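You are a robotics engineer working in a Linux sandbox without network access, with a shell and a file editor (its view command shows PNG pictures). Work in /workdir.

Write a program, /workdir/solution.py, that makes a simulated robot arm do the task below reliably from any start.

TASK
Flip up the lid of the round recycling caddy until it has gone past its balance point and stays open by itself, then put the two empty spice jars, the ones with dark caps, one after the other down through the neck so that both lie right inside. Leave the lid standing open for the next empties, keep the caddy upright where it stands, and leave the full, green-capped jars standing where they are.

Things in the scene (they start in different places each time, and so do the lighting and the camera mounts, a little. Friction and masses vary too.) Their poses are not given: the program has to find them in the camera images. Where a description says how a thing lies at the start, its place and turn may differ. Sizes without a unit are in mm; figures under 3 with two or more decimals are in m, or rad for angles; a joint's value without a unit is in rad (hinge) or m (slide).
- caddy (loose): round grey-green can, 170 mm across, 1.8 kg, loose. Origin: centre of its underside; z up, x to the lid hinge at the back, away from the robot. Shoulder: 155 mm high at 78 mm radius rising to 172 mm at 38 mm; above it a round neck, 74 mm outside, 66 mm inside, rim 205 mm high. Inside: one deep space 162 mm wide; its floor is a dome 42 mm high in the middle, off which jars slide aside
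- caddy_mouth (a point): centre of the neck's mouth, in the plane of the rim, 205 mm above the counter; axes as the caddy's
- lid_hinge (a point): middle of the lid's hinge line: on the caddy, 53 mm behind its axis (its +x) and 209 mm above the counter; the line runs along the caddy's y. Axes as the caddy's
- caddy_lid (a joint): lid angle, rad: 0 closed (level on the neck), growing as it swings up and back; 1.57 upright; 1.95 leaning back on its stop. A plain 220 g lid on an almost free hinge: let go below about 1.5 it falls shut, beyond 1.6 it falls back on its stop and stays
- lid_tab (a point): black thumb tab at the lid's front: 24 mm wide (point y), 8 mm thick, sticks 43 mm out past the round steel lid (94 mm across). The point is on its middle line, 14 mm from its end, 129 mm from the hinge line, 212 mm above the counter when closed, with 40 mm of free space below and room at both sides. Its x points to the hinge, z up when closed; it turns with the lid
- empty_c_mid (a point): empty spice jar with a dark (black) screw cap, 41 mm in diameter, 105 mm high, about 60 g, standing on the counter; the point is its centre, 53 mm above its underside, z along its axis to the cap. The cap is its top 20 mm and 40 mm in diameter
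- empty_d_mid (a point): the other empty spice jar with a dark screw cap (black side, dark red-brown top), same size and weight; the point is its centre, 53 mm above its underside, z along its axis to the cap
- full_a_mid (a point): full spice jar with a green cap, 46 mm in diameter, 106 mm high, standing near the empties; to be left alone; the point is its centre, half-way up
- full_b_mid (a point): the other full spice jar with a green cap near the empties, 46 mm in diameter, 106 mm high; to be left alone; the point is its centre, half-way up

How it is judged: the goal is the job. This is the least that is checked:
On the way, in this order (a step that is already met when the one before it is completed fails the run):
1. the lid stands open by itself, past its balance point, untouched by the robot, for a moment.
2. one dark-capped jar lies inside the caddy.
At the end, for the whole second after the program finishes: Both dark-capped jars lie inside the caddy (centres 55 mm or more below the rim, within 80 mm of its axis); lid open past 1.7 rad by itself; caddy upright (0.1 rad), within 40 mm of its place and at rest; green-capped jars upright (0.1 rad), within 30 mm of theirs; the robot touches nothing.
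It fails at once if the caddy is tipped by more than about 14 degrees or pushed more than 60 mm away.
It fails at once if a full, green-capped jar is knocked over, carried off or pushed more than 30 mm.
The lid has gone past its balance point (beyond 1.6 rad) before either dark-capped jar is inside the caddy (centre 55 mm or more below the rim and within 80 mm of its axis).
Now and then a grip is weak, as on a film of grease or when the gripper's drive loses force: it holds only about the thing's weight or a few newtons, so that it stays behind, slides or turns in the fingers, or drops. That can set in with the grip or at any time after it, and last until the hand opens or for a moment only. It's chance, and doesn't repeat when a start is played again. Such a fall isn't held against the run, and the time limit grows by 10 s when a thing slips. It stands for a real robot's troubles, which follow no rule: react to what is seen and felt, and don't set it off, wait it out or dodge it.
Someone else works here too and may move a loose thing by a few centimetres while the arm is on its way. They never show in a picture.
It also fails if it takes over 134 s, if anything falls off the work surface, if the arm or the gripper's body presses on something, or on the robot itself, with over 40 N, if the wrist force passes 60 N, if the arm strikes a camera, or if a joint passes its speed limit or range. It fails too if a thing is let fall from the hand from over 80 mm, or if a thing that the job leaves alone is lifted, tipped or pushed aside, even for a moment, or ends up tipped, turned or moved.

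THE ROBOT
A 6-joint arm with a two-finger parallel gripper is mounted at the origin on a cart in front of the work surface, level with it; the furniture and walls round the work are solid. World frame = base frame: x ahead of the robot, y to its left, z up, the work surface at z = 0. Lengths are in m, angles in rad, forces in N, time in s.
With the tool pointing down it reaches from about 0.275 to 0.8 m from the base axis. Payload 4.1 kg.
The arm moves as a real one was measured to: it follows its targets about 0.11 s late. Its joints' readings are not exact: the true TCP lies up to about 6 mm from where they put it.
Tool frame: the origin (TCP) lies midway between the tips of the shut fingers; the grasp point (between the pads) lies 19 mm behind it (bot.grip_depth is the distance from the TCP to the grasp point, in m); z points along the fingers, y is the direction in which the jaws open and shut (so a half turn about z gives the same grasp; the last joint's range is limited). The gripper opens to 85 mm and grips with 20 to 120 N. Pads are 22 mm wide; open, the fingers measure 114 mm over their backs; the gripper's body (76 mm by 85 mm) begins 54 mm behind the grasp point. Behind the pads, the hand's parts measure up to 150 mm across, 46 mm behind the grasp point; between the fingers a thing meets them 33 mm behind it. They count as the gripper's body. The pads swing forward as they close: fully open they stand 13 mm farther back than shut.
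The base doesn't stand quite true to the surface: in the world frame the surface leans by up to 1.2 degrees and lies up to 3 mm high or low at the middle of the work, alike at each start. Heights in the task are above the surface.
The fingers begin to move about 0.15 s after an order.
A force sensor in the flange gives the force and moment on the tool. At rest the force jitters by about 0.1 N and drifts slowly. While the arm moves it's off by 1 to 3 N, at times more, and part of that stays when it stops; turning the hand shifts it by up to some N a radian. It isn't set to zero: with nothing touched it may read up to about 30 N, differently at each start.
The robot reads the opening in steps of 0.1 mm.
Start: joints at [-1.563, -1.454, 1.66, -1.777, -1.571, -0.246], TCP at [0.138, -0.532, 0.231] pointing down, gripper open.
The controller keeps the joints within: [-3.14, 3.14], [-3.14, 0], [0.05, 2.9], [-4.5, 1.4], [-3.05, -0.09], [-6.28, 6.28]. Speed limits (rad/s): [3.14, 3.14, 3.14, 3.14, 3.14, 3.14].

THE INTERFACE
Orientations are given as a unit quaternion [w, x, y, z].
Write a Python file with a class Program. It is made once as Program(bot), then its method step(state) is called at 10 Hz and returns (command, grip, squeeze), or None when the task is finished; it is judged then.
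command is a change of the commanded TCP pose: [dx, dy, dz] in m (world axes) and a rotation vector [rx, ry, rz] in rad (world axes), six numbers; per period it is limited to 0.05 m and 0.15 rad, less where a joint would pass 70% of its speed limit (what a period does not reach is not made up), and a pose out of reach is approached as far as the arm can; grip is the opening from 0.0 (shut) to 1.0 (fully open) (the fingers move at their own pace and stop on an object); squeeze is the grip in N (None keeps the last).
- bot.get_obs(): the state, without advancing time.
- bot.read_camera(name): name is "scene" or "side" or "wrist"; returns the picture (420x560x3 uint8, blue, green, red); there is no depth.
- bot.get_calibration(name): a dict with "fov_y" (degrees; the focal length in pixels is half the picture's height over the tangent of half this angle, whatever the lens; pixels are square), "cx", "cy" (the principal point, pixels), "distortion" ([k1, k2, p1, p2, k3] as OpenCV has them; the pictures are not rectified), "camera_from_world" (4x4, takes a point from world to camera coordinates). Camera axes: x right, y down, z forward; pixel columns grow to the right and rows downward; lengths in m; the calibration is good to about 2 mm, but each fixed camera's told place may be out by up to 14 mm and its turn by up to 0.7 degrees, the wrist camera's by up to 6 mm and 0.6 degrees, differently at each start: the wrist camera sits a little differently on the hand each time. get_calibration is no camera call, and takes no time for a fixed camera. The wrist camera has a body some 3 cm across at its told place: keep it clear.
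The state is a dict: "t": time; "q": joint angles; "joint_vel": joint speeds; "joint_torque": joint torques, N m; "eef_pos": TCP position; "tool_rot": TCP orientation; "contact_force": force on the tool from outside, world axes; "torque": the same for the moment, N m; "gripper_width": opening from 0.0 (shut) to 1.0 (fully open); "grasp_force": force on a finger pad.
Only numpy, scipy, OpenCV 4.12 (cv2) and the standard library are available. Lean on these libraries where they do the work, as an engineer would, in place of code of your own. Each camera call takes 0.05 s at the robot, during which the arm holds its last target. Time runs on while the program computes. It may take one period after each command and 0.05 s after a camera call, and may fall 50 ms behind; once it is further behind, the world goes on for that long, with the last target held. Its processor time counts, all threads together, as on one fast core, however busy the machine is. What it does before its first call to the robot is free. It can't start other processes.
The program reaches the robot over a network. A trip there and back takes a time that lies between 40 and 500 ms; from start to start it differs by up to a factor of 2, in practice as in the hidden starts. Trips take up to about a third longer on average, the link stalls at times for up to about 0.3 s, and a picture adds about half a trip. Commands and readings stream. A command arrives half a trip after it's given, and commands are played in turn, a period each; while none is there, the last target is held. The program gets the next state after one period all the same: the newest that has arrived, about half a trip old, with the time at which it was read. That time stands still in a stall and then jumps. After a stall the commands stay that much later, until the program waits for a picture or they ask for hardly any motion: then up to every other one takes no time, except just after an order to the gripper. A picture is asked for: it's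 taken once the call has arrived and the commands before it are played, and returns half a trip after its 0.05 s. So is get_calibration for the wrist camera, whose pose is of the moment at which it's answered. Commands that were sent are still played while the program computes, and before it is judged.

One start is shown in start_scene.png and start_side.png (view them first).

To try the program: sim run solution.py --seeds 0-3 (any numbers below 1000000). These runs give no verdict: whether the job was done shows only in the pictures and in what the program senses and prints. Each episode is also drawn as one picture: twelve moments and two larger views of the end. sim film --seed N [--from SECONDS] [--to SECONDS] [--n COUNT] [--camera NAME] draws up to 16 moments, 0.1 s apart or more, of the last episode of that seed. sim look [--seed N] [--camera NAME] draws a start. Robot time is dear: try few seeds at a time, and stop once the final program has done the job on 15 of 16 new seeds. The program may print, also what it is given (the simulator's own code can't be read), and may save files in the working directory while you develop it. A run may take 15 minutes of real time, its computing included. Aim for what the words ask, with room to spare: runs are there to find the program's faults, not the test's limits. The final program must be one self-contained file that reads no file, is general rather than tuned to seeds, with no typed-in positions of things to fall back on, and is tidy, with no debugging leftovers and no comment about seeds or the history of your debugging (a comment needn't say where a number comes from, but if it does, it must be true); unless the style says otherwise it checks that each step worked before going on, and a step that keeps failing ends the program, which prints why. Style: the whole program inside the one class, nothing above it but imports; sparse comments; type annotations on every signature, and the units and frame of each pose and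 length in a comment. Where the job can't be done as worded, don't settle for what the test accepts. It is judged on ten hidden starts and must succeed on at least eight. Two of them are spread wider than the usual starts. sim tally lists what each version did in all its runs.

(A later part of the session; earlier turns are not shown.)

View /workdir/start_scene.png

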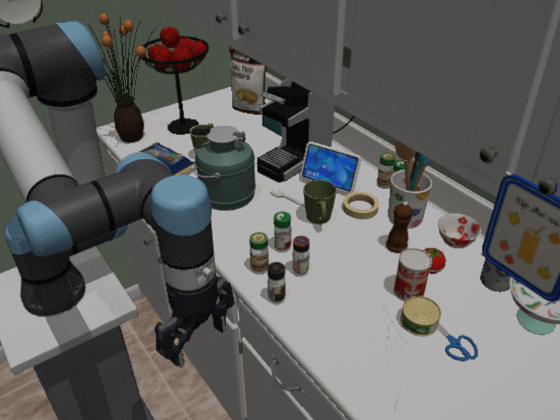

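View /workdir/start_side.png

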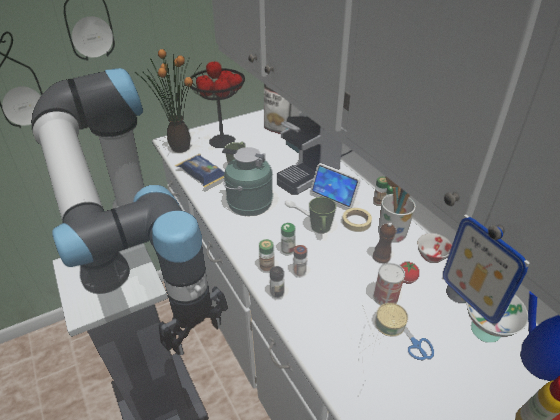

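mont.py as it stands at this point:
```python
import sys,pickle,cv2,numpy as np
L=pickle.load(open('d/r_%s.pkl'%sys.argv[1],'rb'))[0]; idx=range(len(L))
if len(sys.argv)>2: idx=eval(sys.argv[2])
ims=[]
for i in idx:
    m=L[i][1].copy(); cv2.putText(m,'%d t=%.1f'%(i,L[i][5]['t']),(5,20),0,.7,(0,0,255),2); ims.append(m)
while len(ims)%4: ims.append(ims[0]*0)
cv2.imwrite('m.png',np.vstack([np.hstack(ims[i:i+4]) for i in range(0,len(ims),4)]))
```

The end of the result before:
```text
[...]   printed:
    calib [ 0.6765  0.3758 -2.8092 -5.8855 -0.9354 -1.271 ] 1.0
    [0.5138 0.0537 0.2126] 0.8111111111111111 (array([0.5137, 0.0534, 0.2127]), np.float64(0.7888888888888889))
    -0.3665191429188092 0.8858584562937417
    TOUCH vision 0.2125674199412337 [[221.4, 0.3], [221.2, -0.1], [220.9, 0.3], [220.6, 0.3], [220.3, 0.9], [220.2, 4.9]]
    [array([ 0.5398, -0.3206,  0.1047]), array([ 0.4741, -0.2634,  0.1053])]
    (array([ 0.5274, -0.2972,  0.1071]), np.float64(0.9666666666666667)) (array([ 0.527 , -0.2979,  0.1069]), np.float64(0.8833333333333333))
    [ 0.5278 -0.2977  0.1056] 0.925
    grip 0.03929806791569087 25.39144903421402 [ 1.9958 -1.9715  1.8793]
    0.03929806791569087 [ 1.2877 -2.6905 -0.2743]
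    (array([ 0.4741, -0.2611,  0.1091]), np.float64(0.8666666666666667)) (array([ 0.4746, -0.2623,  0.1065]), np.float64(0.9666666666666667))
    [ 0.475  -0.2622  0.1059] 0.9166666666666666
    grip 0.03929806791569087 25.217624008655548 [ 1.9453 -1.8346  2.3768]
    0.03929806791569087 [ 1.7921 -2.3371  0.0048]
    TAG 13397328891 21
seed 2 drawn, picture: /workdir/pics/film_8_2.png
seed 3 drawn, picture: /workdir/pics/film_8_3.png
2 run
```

```bash
cd /workdir; python mont.py 13397328891 "range(2,21)"
```

View /workdir/m.png

View /workdir/pics/film_8_2.png

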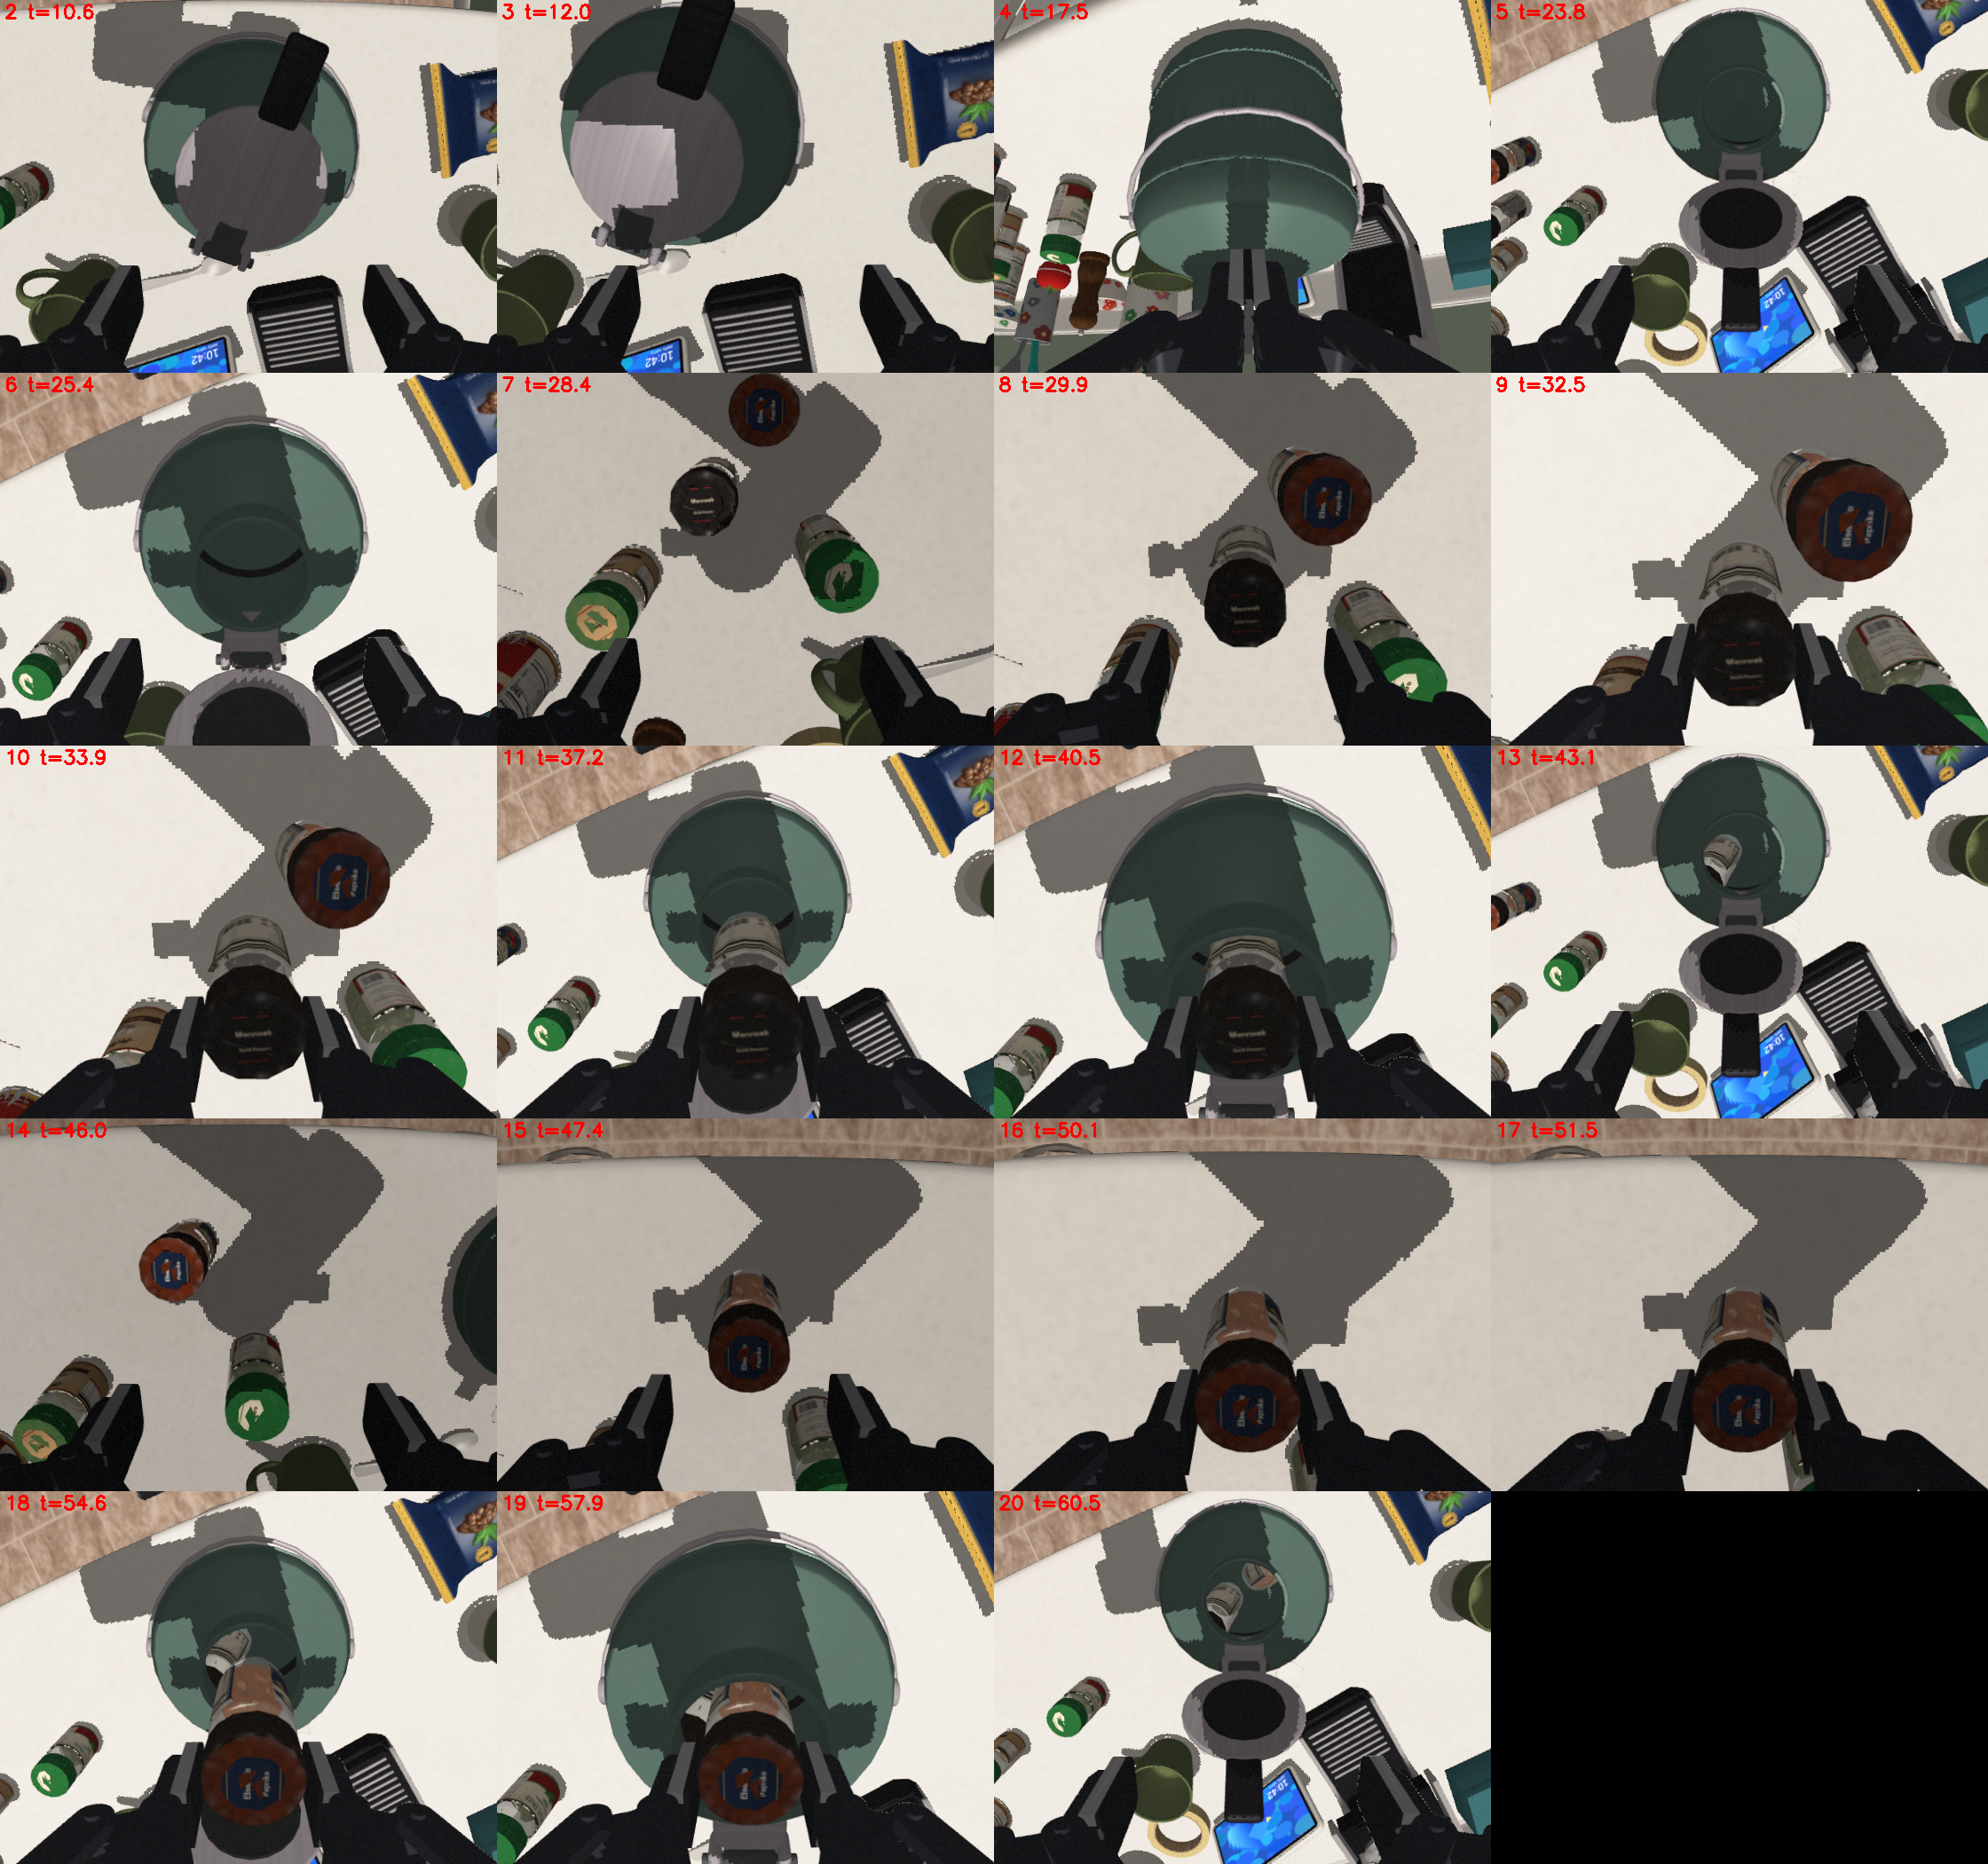

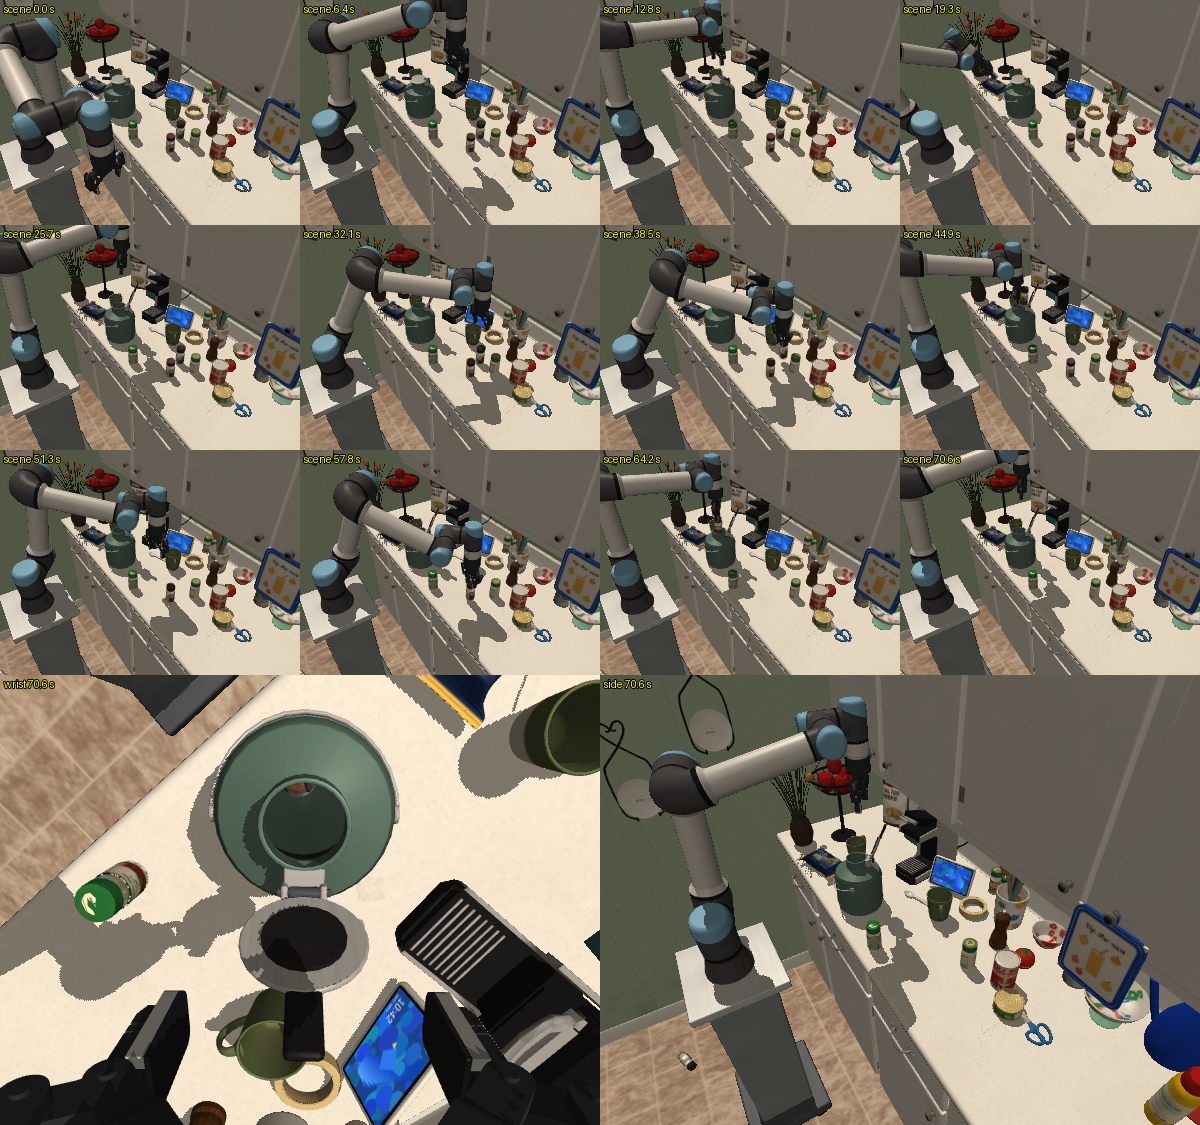

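```bash
cd /workdir; cat > off.py <<'E'
import pickle,cv2,numpy as np,importlib,solution
np.set_printoptions(precision=4,suppress=True,linewidth=170)
class Bot:
    def __init__(s,c,st): s.c,s.st=c,st
    def get_obs(s): return s.st
    def get_calibration(s,n): return s.c
def load(tag):
    L,tr,cal,st0=pickle.load(open('d/r_%s.pkl'%tag,'rb'))
    P=solution.Program(Bot(cal,st0)); P.cam_from_tool=L[-1][4]; P.trace=tr; P.L=L
    return P,[P._view(l[1],l[2],l[3]) for l in L]
def canvas(P,i,k=2):
    return cv2.resize(cv2.remap(P.L[i][1],*P.maps,cv2.INTER_LINEAR),None,fx=k,fy=k)
def dots(im,uv,col=(0,0,255),k=2):
    for p in uv: cv2.circle(im,tuple((p*k+(k-1)/2).round().astype(int)),1,col,-1)
E
python - <<'E'
from off import *
P,V=load('13397328891')
for i in (9,10,16,17):
    v=V[i]; g=v.tool[:3,3]+[0,0,.0155]
    x,q=P._fit_jar([v],g,.02,.018); print(i,(x-v.tool[:3,3])*1000,q)
P2,V2=load('13397328892')
for P_,V_ in ((P,V),(P2,V2)):
  lid,_=P_._fit_lid([V_[2]],np.r_[P_._spot_caddy([V_[2]]),.212])
  def ol(x): return [P_._arc(v,x[:3],x[3],np.linspace(0,2*np.pi,90)) for v in V_[1:4]]
  print(P_._fit([(v.green,v.valid) for v in V_[1:4]],ol,np.r_[lid,.047],[.01]*4,(6,3,3),.02))
  def ol(x): return [P_._arc(v,x[:3],x[3],np.linspace(0,2*np.pi,90)) for v in (V_[5],V_[6],V_[13])]
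  print(P_._fit([(-v.green,v.valid) for v in (V_[5],V_[6],V_[13])],ol,np.r_[lid[:2],.14,.085],[.01]*4,(10,6,3,3),.02))
g=lambda m:(255*(m/255.)**.6).astype(np.uint8)
cv2.imwrite('m.png',np.vstack([np.hstack([g(canvas(P,4)),g(canvas(P,9))]),np.hstack([g(canvas(P,5)),g(canvas(P,12))])]))
E
```

View /workdir/m.png

```text
9 [ 0.3164 -0.0662 15.365 ] 0.6666666666666666
10 [ 0.4165 -0.071  15.2368] 0.6333333333333333
16 [ 0.31   -0.0908 15.3116] 0.7
17 [ 0.3214 -0.1001 15.2841] 0.7
(array([0.5138, 0.0535, 0.2122, 0.0473]), np.float64(0.7666666666666667))
(array([0.5105, 0.0545, 0.1476, 0.0828]), np.float64(0.7555555555555555))
(array([0.5078, 0.0728, 0.2143, 0.047 ]), np.float64(0.7444444444444445))
(array([0.506 , 0.0754, 0.1495, 0.0826]), np.float64(0.7703703703703704))
```

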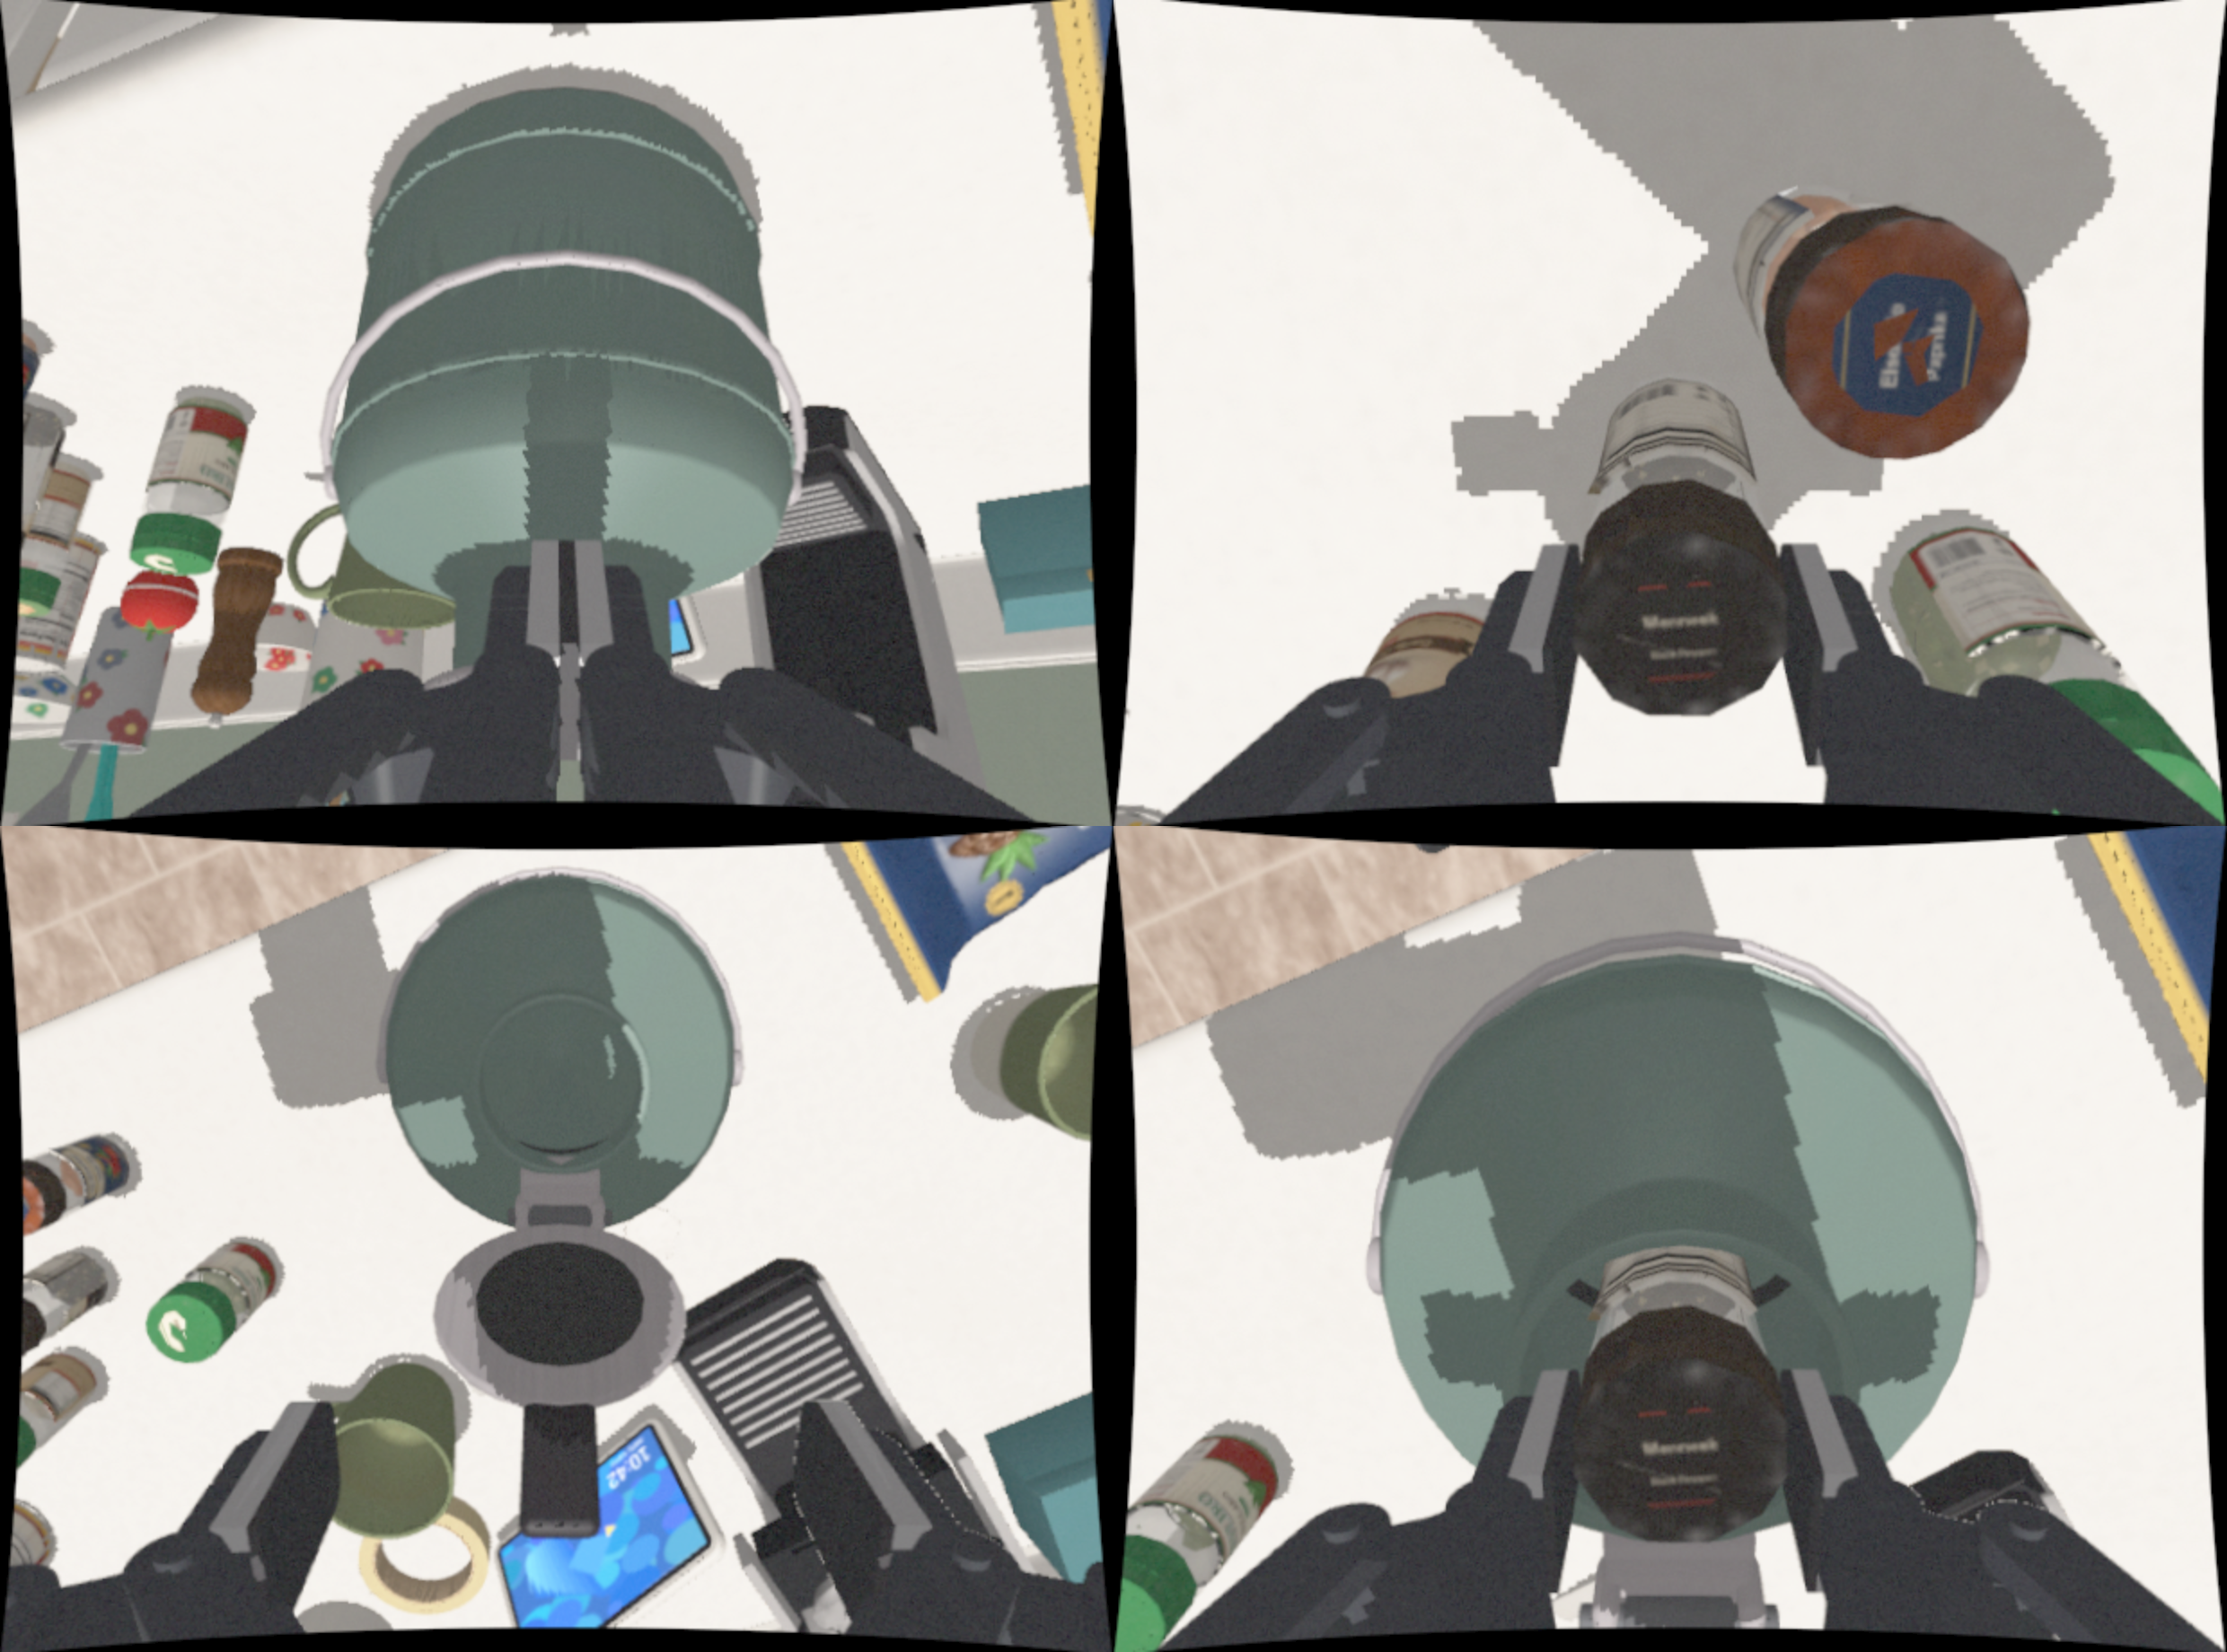

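```bash
cd /workdir; cat > t4.py <<'E'
from off import *
PROF=np.array([[.085,0.002],[.086,.122],[.085,.138],[.0825,.149],[.078,.155]])
def body(P,v,c,prof=PROF):
    a=np.linspace(0,2*np.pi,90); e=np.c_[np.cos(a),np.sin(a),0*a]
    k=((e@(c-v.eye))[:,None]+prof[:,0])/(v.eye[2]-c[2]-prof[:,1]); r,z=prof[k.argmax(1)].T
    return P._arc(v,c+z[:,None]*P.UP,r[:,None],a)
ims=[]
for tag in ('13397328891','13397328892'):
    P,V=load(tag)
    lid,_=P._fit_lid([V[2]],np.r_[P._spot_caddy([V[2]]),.212]); print('lid',lid)
    for i in (1,2,3,4,5,6,11,12,13,18,20):
        v=V[i]
        x,q=P._fit([(-v.green,v.valid)],lambda x:[body(P,v,x)],lid-[0,0,.213],[.02,.02,.003],(12,6,3,3),.02)
        s=''
        if i in (5,6,13,20):
            ol=lambda x:[P._arc(v,x,.033,np.linspace(0,2*np.pi,90))]
            y,qq=P._fit([(np.log(v.light),v.valid)],ol,lid-[0,0,.008],[.02,.02,.001],(6,3,3),.02); s=((y-lid)*1000,qq)
        print(i,(x-lid+[0,0,.213])*1000,round(q,2),s)
        if i in (2,6):
            im=canvas(P,i); dots(im,body(P,v,lid-[0,0,.213])[0])
            dots(im,P._arc(v,lid-[0,0,.008],.033,np.linspace(0,2*np.pi,60))[0],(0,255,255));ims.append(im[:700,200:1040])
cv2.imwrite('m.png',np.vstack([np.hstack(ims[:2]),np.hstack(ims[2:])]))
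E
python t4.py
```

View /workdir/m.png

```text
lid [0.5138 0.0536 0.2126]
1 [-2.1963 -0.3283 -2.3813] 0.86 
2 [-2.3624  0.3657 -1.1066] 0.77 
3 [-2.5123  1.3689 -0.5597] 0.73 
4 [ 6.747  -1.62    0.1758] 0.84 
5 [-2.6033  0.5697 -1.8566] 0.9 (array([-1.4921,  0.0406, -2.8836]), np.float64(0.9666666666666667))
6 [-2.1561  0.8199 -0.0158] 0.88 (array([-0.9497,  0.4293, -3.236 ]), np.float64(0.8))
11 [-2.3727  0.7203 -1.0686] 0.84 
12 [-2.3603  1.2335 -1.3167] 0.82 
13 [-2.5816  0.5691 -2.0065] 0.9 (array([-1.9268,  0.3112, -5.3654]), np.float64(0.6111111111111112))
18 [-2.4253  0.7337 -1.0688] 0.86 
20 [-2.5523  0.58   -2.0206] 0.9 (array([-1.9137,  0.499 , -5.4839]), np.float64(0.6))
lid [0.5078 0.0729 0.2143]
1 [-2.4859  0.599  -3.2284] 0.9 
2 [-2.2997  0.9567 -2.4186] 0.73 
3 [-2.139   1.6533 -1.6816] 0.74 
4 [ 6.2538 -2.7936 -2.0681] 0.91 
5 [-1.5786  2.4575 -2.3351] 0.9 (array([ 0.1555,  0.9401, -6.5642]), np.float64(1.0))
6 [-1.2174  1.8993 -1.2555] 0.89 (array([ 0.5285,  0.1833, -6.2713]), np.float64(1.0))
11 [-1.3158  2.1345 -2.1149] 0.87 
12 [ 0.061   0.3692 -2.8376] 0.94 
13 [-0.1648  1.2726 -2.4837] 0.9 (array([ 1.5568, -0.2101, -6.2848]), np.float64(1.0))
18 [-0.0553  1.0876 -2.0662] 0.88 
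20 [-0.173   1.3018 -2.4611] 0.9 (array([ 1.5062, -0.1823, -6.2074]), np.float64(1.0))
```

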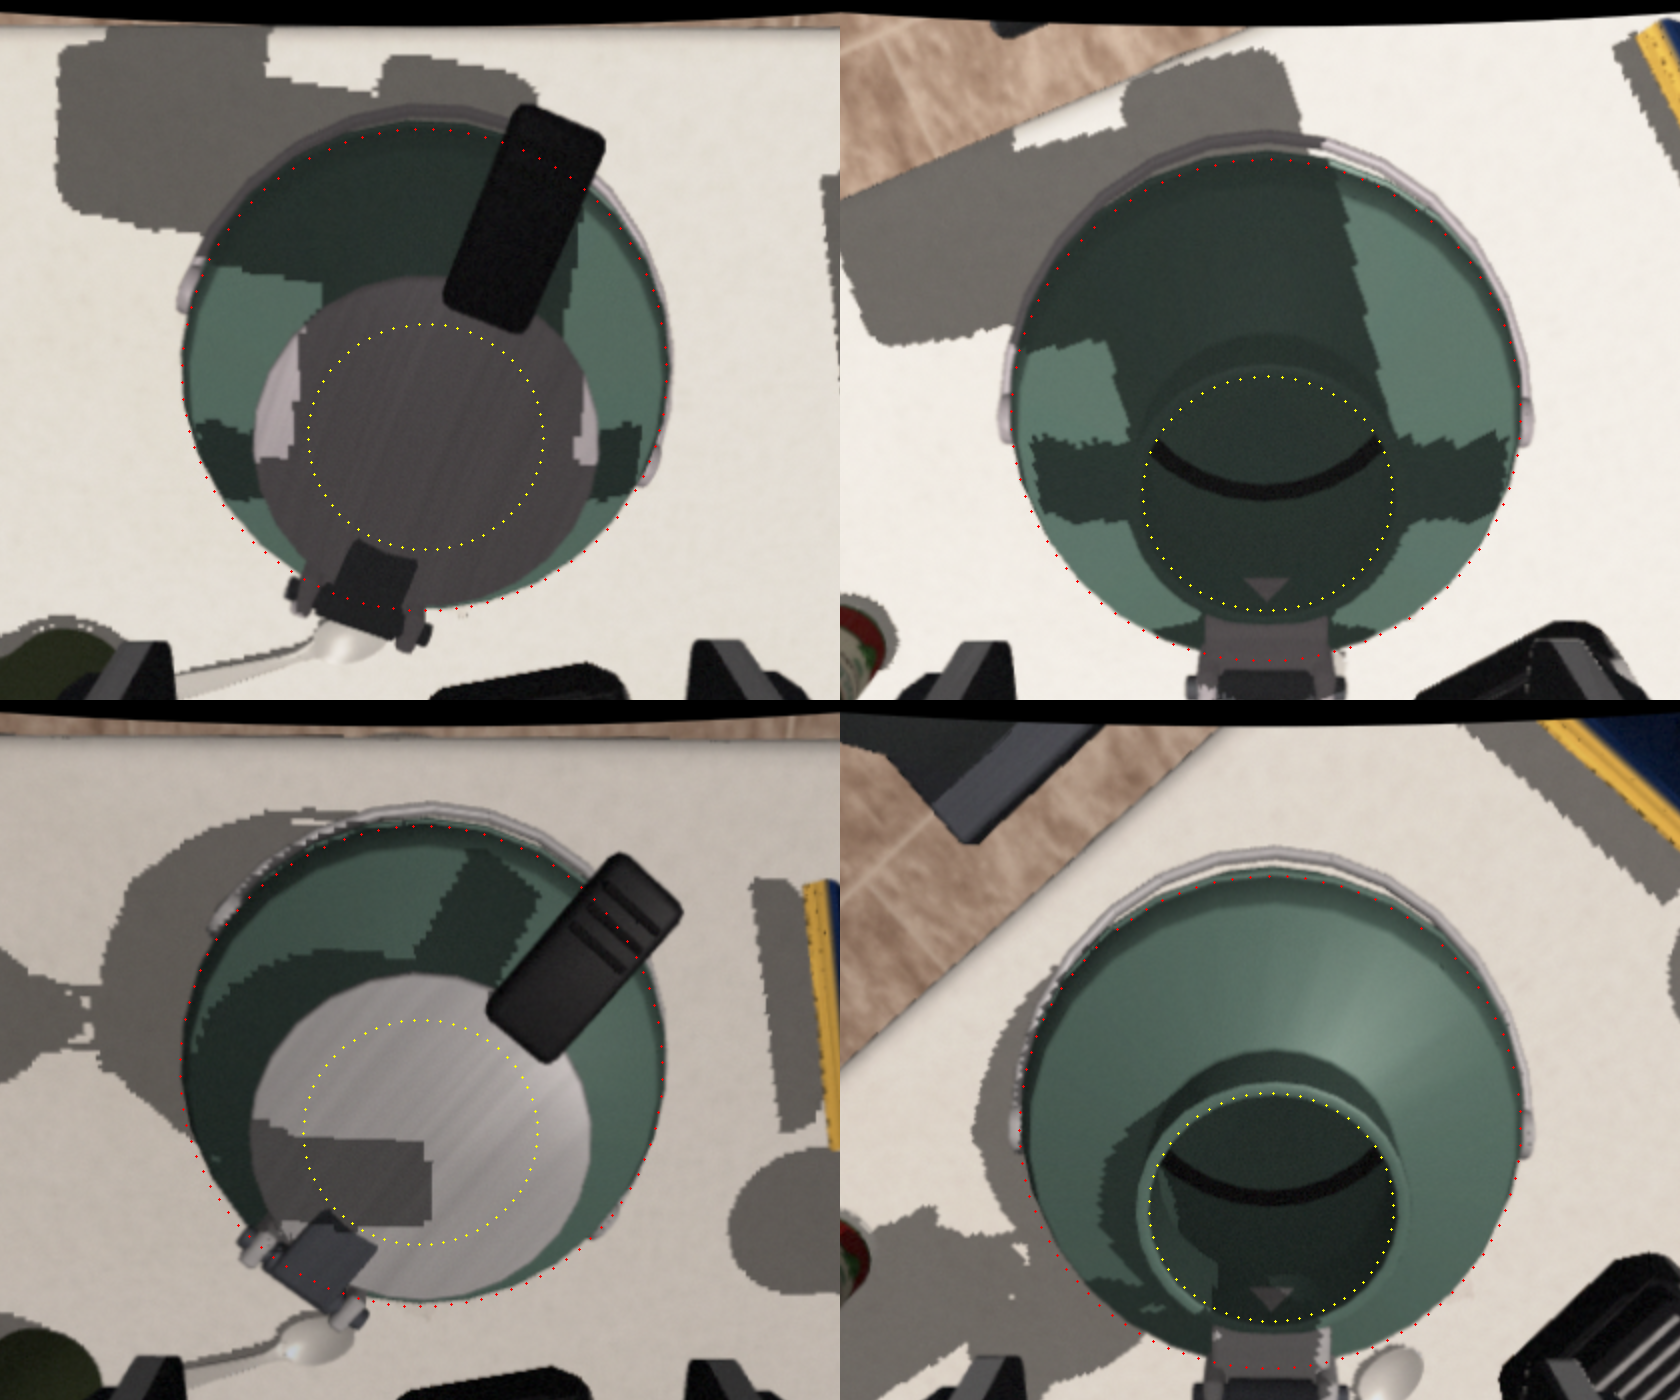

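```bash
cd /workdir; python - <<'E'
from off import *
for tag,t,j in (('13397328892',32.1,[.64,-.304,.053]),('13397328891',27.3,[.539,-.32,.053])):
    P,V=load(tag)
    for s,p,o in P.trace:
        if abs(s['t']-t)<.15: print(s['t'],s['eef_pos'],np.linalg.norm(s['eef_pos']-j))
    print([round(l[5]['t'],1) for l in P.L])
    print('pose err at looks',[round(np.linalg.norm(l[5]['eef_pos']-l[2][:3,3])*1000,2) for l in P.L])
for s,p,o in P.trace[::2]:
    if 17<s['t']<23 or 30<s['t']<42: print(round(s['t'],1),s['eef_pos'],s['contact_force'].round(1),round(s['gripper_width']*85,1),round(s['grasp_force'],1),s['q'][2].round(2))
E
```

```text
32.0167 [ 0.6684 -0.2562  0.1928] 0.15044904670219275
32.1 [ 0.6659 -0.2609  0.1873] 0.1433863134388784
32.2083 [ 0.6612 -0.2691  0.1772] 0.1307250457982212
[7.0, 9.6, 11.4, 12.9, 19.3, 25.8, 27.5, 31.4, 33.1, 36.3, 38.0, 41.9, 45.4, 48.6, 52.4, 54.0, 57.0, 58.6, 62.5, 66.1, 69.1]
pose err at looks [np.float64(0.01), np.float64(0.01), np.float64(0.01), np.float64(0.01), np.float64(0.01), np.float64(0.01), np.float64(0.01), np.float64(0.01), np.float64(0.01), np.float64(0.19), np.float64(0.12), np.float64(0.09), np.float64(0.4), np.float64(0.01), np.float64(0.0), np.float64(0.01), np.float64(0.2), np.float64(0.1), np.float64(0.07), np.float64(0.08), np.float64(0.01)]
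27.175 [ 0.4863 -0.1428  0.2618] 0.278934201335209
27.2667 [ 0.5001 -0.1639  0.2508] 0.254977672256331
27.375 [ 0.5166 -0.189   0.2376] 0.22748848725988924
[6.7, 9.1, 10.6, 12.0, 17.5, 23.8, 25.4, 28.4, 29.9, 32.5, 33.9, 37.2, 40.5, 43.1, 46.0, 47.4, 50.1, 51.5, 54.6, 57.9, 60.5]
pose err at looks [np.float64(0.0), np.float64(0.01), np.float64(0.01), np.float64(0.0), np.float64(0.0), np.float64(0.01), np.float64(0.01), np.float64(0.01), np.float64(0.01), np.float64(0.21), np.float64(0.07), np.float64(0.06), np.float64(0.06), np.float64(0.01), np.float64(0.01), np.float64(0.0), np.float64(0.18), np.float64(0.07), np.float64(0.05), np.float64(0.06), np.float64(0.01)]
17.6 [0.4018 0.0967 0.2167] [ 1.8 -2.2  1.2] 0.0 0.0 2.48
17.8 [0.4018 0.0967 0.2167] [ 1.6 -1.7  1.2] 0.0 0.0 2.48
18.0 [0.4034 0.0961 0.2149] [ 0.8 -2.7  1.2] 0.0 0.0 2.48
18.2 [0.4074 0.0945 0.2096] [ 1.8 -3.   1.3] 0.0 0.0 2.49
18.4 [0.4134 0.0922 0.202 ] [ 0.5 -2.6  0.6] 0.0 0.0 2.49
18.6 [0.4202 0.0896 0.1933] [ 1.9 -1.6  0.6] 0.0 0.0 2.5
18.8 [0.4263 0.0873 0.1855] [ 1.5 -2.3  0.3] 0.0 0.0 2.51
19.0 [0.4304 0.0857 0.1802] [ 0.9 -2.1  0.6] 0.0 0.0 2.51
19.2 [0.432  0.085  0.1788] [ 0.5 -2.2  0.7] 0.0 0.0 2.51
19.4 [0.4351 0.0839 0.1814] [ 1.1 -2.6  0.5] 0.0 0.0 2.5
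19.6 [0.4373 0.083  0.1897] [ 0.5 -2.  -0.8] 0.0 0.5 2.48
19.8 [0.4381 0.0827 0.2055] [ 1.7 -2.6 -0.8] 0.0 0.3 2.45
20.0 [0.4406 0.0818 0.2231] [ 0.6 -2.  -0.6] 0.0 0.3 2.42
20.2 [0.4463 0.0796 0.2446] [ 0.4 -1.5 -0.9] 0.0 0.3 2.37
20.4 [0.4549 0.0763 0.2652] [ 0.7 -2.6 -1.6] 0.0 0.3 2.31
20.6 [0.4672 0.0716 0.2846] [ 1.4 -2.1  0.6] 0.0 0.3 2.26
20.8 [0.4832 0.0654 0.3012] [ 0.2 -2.6 -0.2] 0.0 0.4 2.2
21.0 [0.5031 0.0578 0.3149] [ 0.4 -1.9  0.5] 0.0 0.3 2.14
21.2 [0.522  0.0505 0.3231] [ 1.6 -1.9  0.7] 0.0 0.2 2.09
21.4 [0.5423 0.0428 0.3275] [ 1.  -2.1  1. ] 0.0 0.1 2.05
21.6 [0.5582 0.0366 0.3283] [ 0.6 -2.7  0.3] 0.0 0.0 2.02
21.8 [0.5702 0.032  0.3273] [ 1.3 -2.   1.4] 0.0 0.0 1.99
22.0 [0.5774 0.0292 0.3261] [ 1.1 -1.8 -0. ] 0.0 0.0 1.98
22.2 [0.5796 0.0284 0.3257] [ 0.6 -2.6  0.5] 0.0 0.0 1.98
22.4 [0.5792 0.0286 0.3264] [ 0.2 -2.2  0.5] 0.0 0.0 1.97
22.6 [0.5757 0.0301 0.3352] [ 1.2 -2.4  0.2] 26.9 0.0 1.88
22.8 [0.5688 0.0328 0.3525] [ 1.4 -3.1  0.5] 56.6 0.0 1.7
30.1 [ 0.5278 -0.2975  0.1354] [ 2.7 -2.1  0.7] 61.9 0.0 1.67
30.3 [ 0.5278 -0.2975  0.1346] [ 2.  -2.4  0.1] 61.9 0.0 1.67
30.5 [ 0.5278 -0.2975  0.1273] [ 1.4 -2.3 -0.5] 61.9 0.0 1.68
30.7 [ 0.5278 -0.2976  0.1157] [ 2.2 -2.3  1. ] 61.9 0.0 1.7
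30.9 [ 0.5278 -0.2976  0.1032] [ 2.5 -2.3  0.9] 61.9 0.0 1.71
31.1 [ 0.5277 -0.2977  0.0936] [ 2.8 -2.4  0.1] 61.9 0.0 1.73
31.3 [ 0.5277 -0.2977  0.0902] [ 1.6 -2.2  0.4] 61.9 0.0 1.73
31.5 [ 0.5279 -0.2977  0.0903] [ 2.2 -2.   1.4] 39.3 25.4 1.73
31.7 [ 0.5279 -0.2977  0.0903] [ 2.  -2.   1.9] 39.3 25.4 1.73
31.9 [ 0.5279 -0.2977  0.0903] [ 1.8 -2.   1.7] 39.3 25.4 1.73
32.1 [ 0.5279 -0.2977  0.0903] [ 2.  -2.5  1.5] 39.3 25.4 1.73
32.7 [ 0.5279 -0.2977  0.0903] [ 2.  -2.2  1.7] 39.3 25.4 1.73
32.9 [ 0.5277 -0.2976  0.0917] [ 2.3 -2.2 -0.9] 39.3 25.2 1.73
33.1 [ 0.5277 -0.2976  0.1014] [ 1.7 -1.9 -0. ] 39.3 25.2 1.72
33.3 [ 0.5278 -0.2977  0.1148] [ 2.1 -3.1  0.5] 39.3 25.2 1.7
33.5 [ 0.5278 -0.2977  0.1199] [ 2.2 -2.4 -0.7] 39.3 25.2 1.69
34.1 [ 0.5277 -0.2977  0.1201] [ 1.8 -2.1 -1.3] 39.3 25.2 1.69
34.3 [ 0.5277 -0.2976  0.122 ] [ 2.2 -1.9 -1.5] 39.3 25.2 1.69
34.5 [ 0.5277 -0.2976  0.136 ] [ 2.2 -1.8 -0.7] 39.3 25.2 1.67
34.7 [ 0.5278 -0.2977  0.1688] [ 2.  -2.3 -1.9] 39.3 25.2 1.62
34.9 [ 0.528  -0.2979  0.215 ] [ 2.4 -2.1 -0.3] 39.3 25.2 1.53
35.1 [ 0.5234 -0.2862  0.2599] [ 2.3 -3.9  1.5] 39.3 25.2 1.47
35.3 [ 0.5007 -0.2287  0.2785] [ 2.8 -1.9 -0.1] 39.3 25.2 1.55
35.5 [ 0.4778 -0.1708  0.294 ] [ 0.9 -1.3  0.1] 39.3 25.2 1.63
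35.7 [ 0.455  -0.1135  0.3092] [ 2.5 -3.1 -0.1] 39.3 25.2 1.68
35.9 [ 0.4466 -0.0545  0.3214] [-0.2 -1.5  1.3] 39.3 25.2 1.69
36.1 [ 0.473  -0.0098  0.3217] [ 2.  -1.8 -0.6] 39.3 25.2 1.64
36.4 [0.4962 0.0263 0.3216] [ 1.5 -1.8  0. ] 39.3 25.2 1.58
36.5 [0.509  0.0462 0.3215] [ 2.5 -2.6 -0.7] 39.3 25.2 1.55
36.7 [0.5136 0.0534 0.3215] [ 1.5 -2.8 -0.8] 39.3 25.2 1.54
37.4 [0.5138 0.0537 0.3215] [ 1.2 -2.9 -0.3] 39.3 25.2 1.54
37.6 [0.5138 0.0537 0.3211] [ 1.2 -2.7 -0.2] 39.3 25.2 1.54
37.8 [0.5138 0.0537 0.318 ] [ 1.3 -2.7 -0.3] 39.3 25.2 1.55
38.0 [0.5138 0.0537 0.3118] [ 1.1 -2.4 -0. ] 39.3 25.2 1.56
38.1 [0.5138 0.0537 0.3039] [ 1.7 -2.7  0. ] 39.3 25.2 1.58
38.4 [0.5138 0.0537 0.2921] [ 1.4 -2.2 -0.2] 39.3 25.2 1.61
38.6 [0.5138 0.0537 0.2802] [ 1.9 -2.9  0.3] 39.3 25.2 1.64
38.8 [0.5138 0.0537 0.2667] [ 0.4 -2.5  0.2] 39.3 25.2 1.67
39.0 [0.5138 0.0537 0.2541] [ 1.  -1.2  0.3] 39.3 25.2 1.7
39.2 [0.5138 0.0537 0.2412] [ 1.4 -3.2  0.3] 39.3 25.2 1.73
39.4 [0.5138 0.0537 0.2302] [ 1.2 -1.7 -0.4] 39.3 25.2 1.75
39.6 [0.5138 0.0537 0.2218] [ 0.9 -2.3  0. ] 39.3 25.2 1.77
39.8 [0.5138 0.0537 0.215 ] [ 0.8 -2.6  0.2] 39.3 25.2 1.78
40.0 [0.5138 0.0537 0.2119] [ 0.9 -2.9  0.1] 39.3 25.2 1.79
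40.6 [0.5138 0.0537 0.2115] [ 1.  -2.7  0.2] 39.3 25.2 1.79
40.8 [0.5138 0.0537 0.2115] [ 1.  -2.6 -0.2] 39.3 25.2 1.79
41.0 [0.5138 0.0537 0.2116] [ 1.3 -2.8  0.4] 47.9 0.0 1.79
41.2 [0.5138 0.0537 0.2116] [ 1.3 -2.6  0.5] 48.0 0.0 1.79
41.4 [0.5138 0.0537 0.2116] [ 1.1 -2.3  0.4] 48.0 0.0 1.79
41.6 [0.5138 0.0537 0.2116] [ 1.2 -2.7  0.6] 48.0 0.0 1.79
41.8 [0.5137 0.0537 0.2202] [ 2.1 -2.9 -0.6] 56.2 0.0 1.77
```

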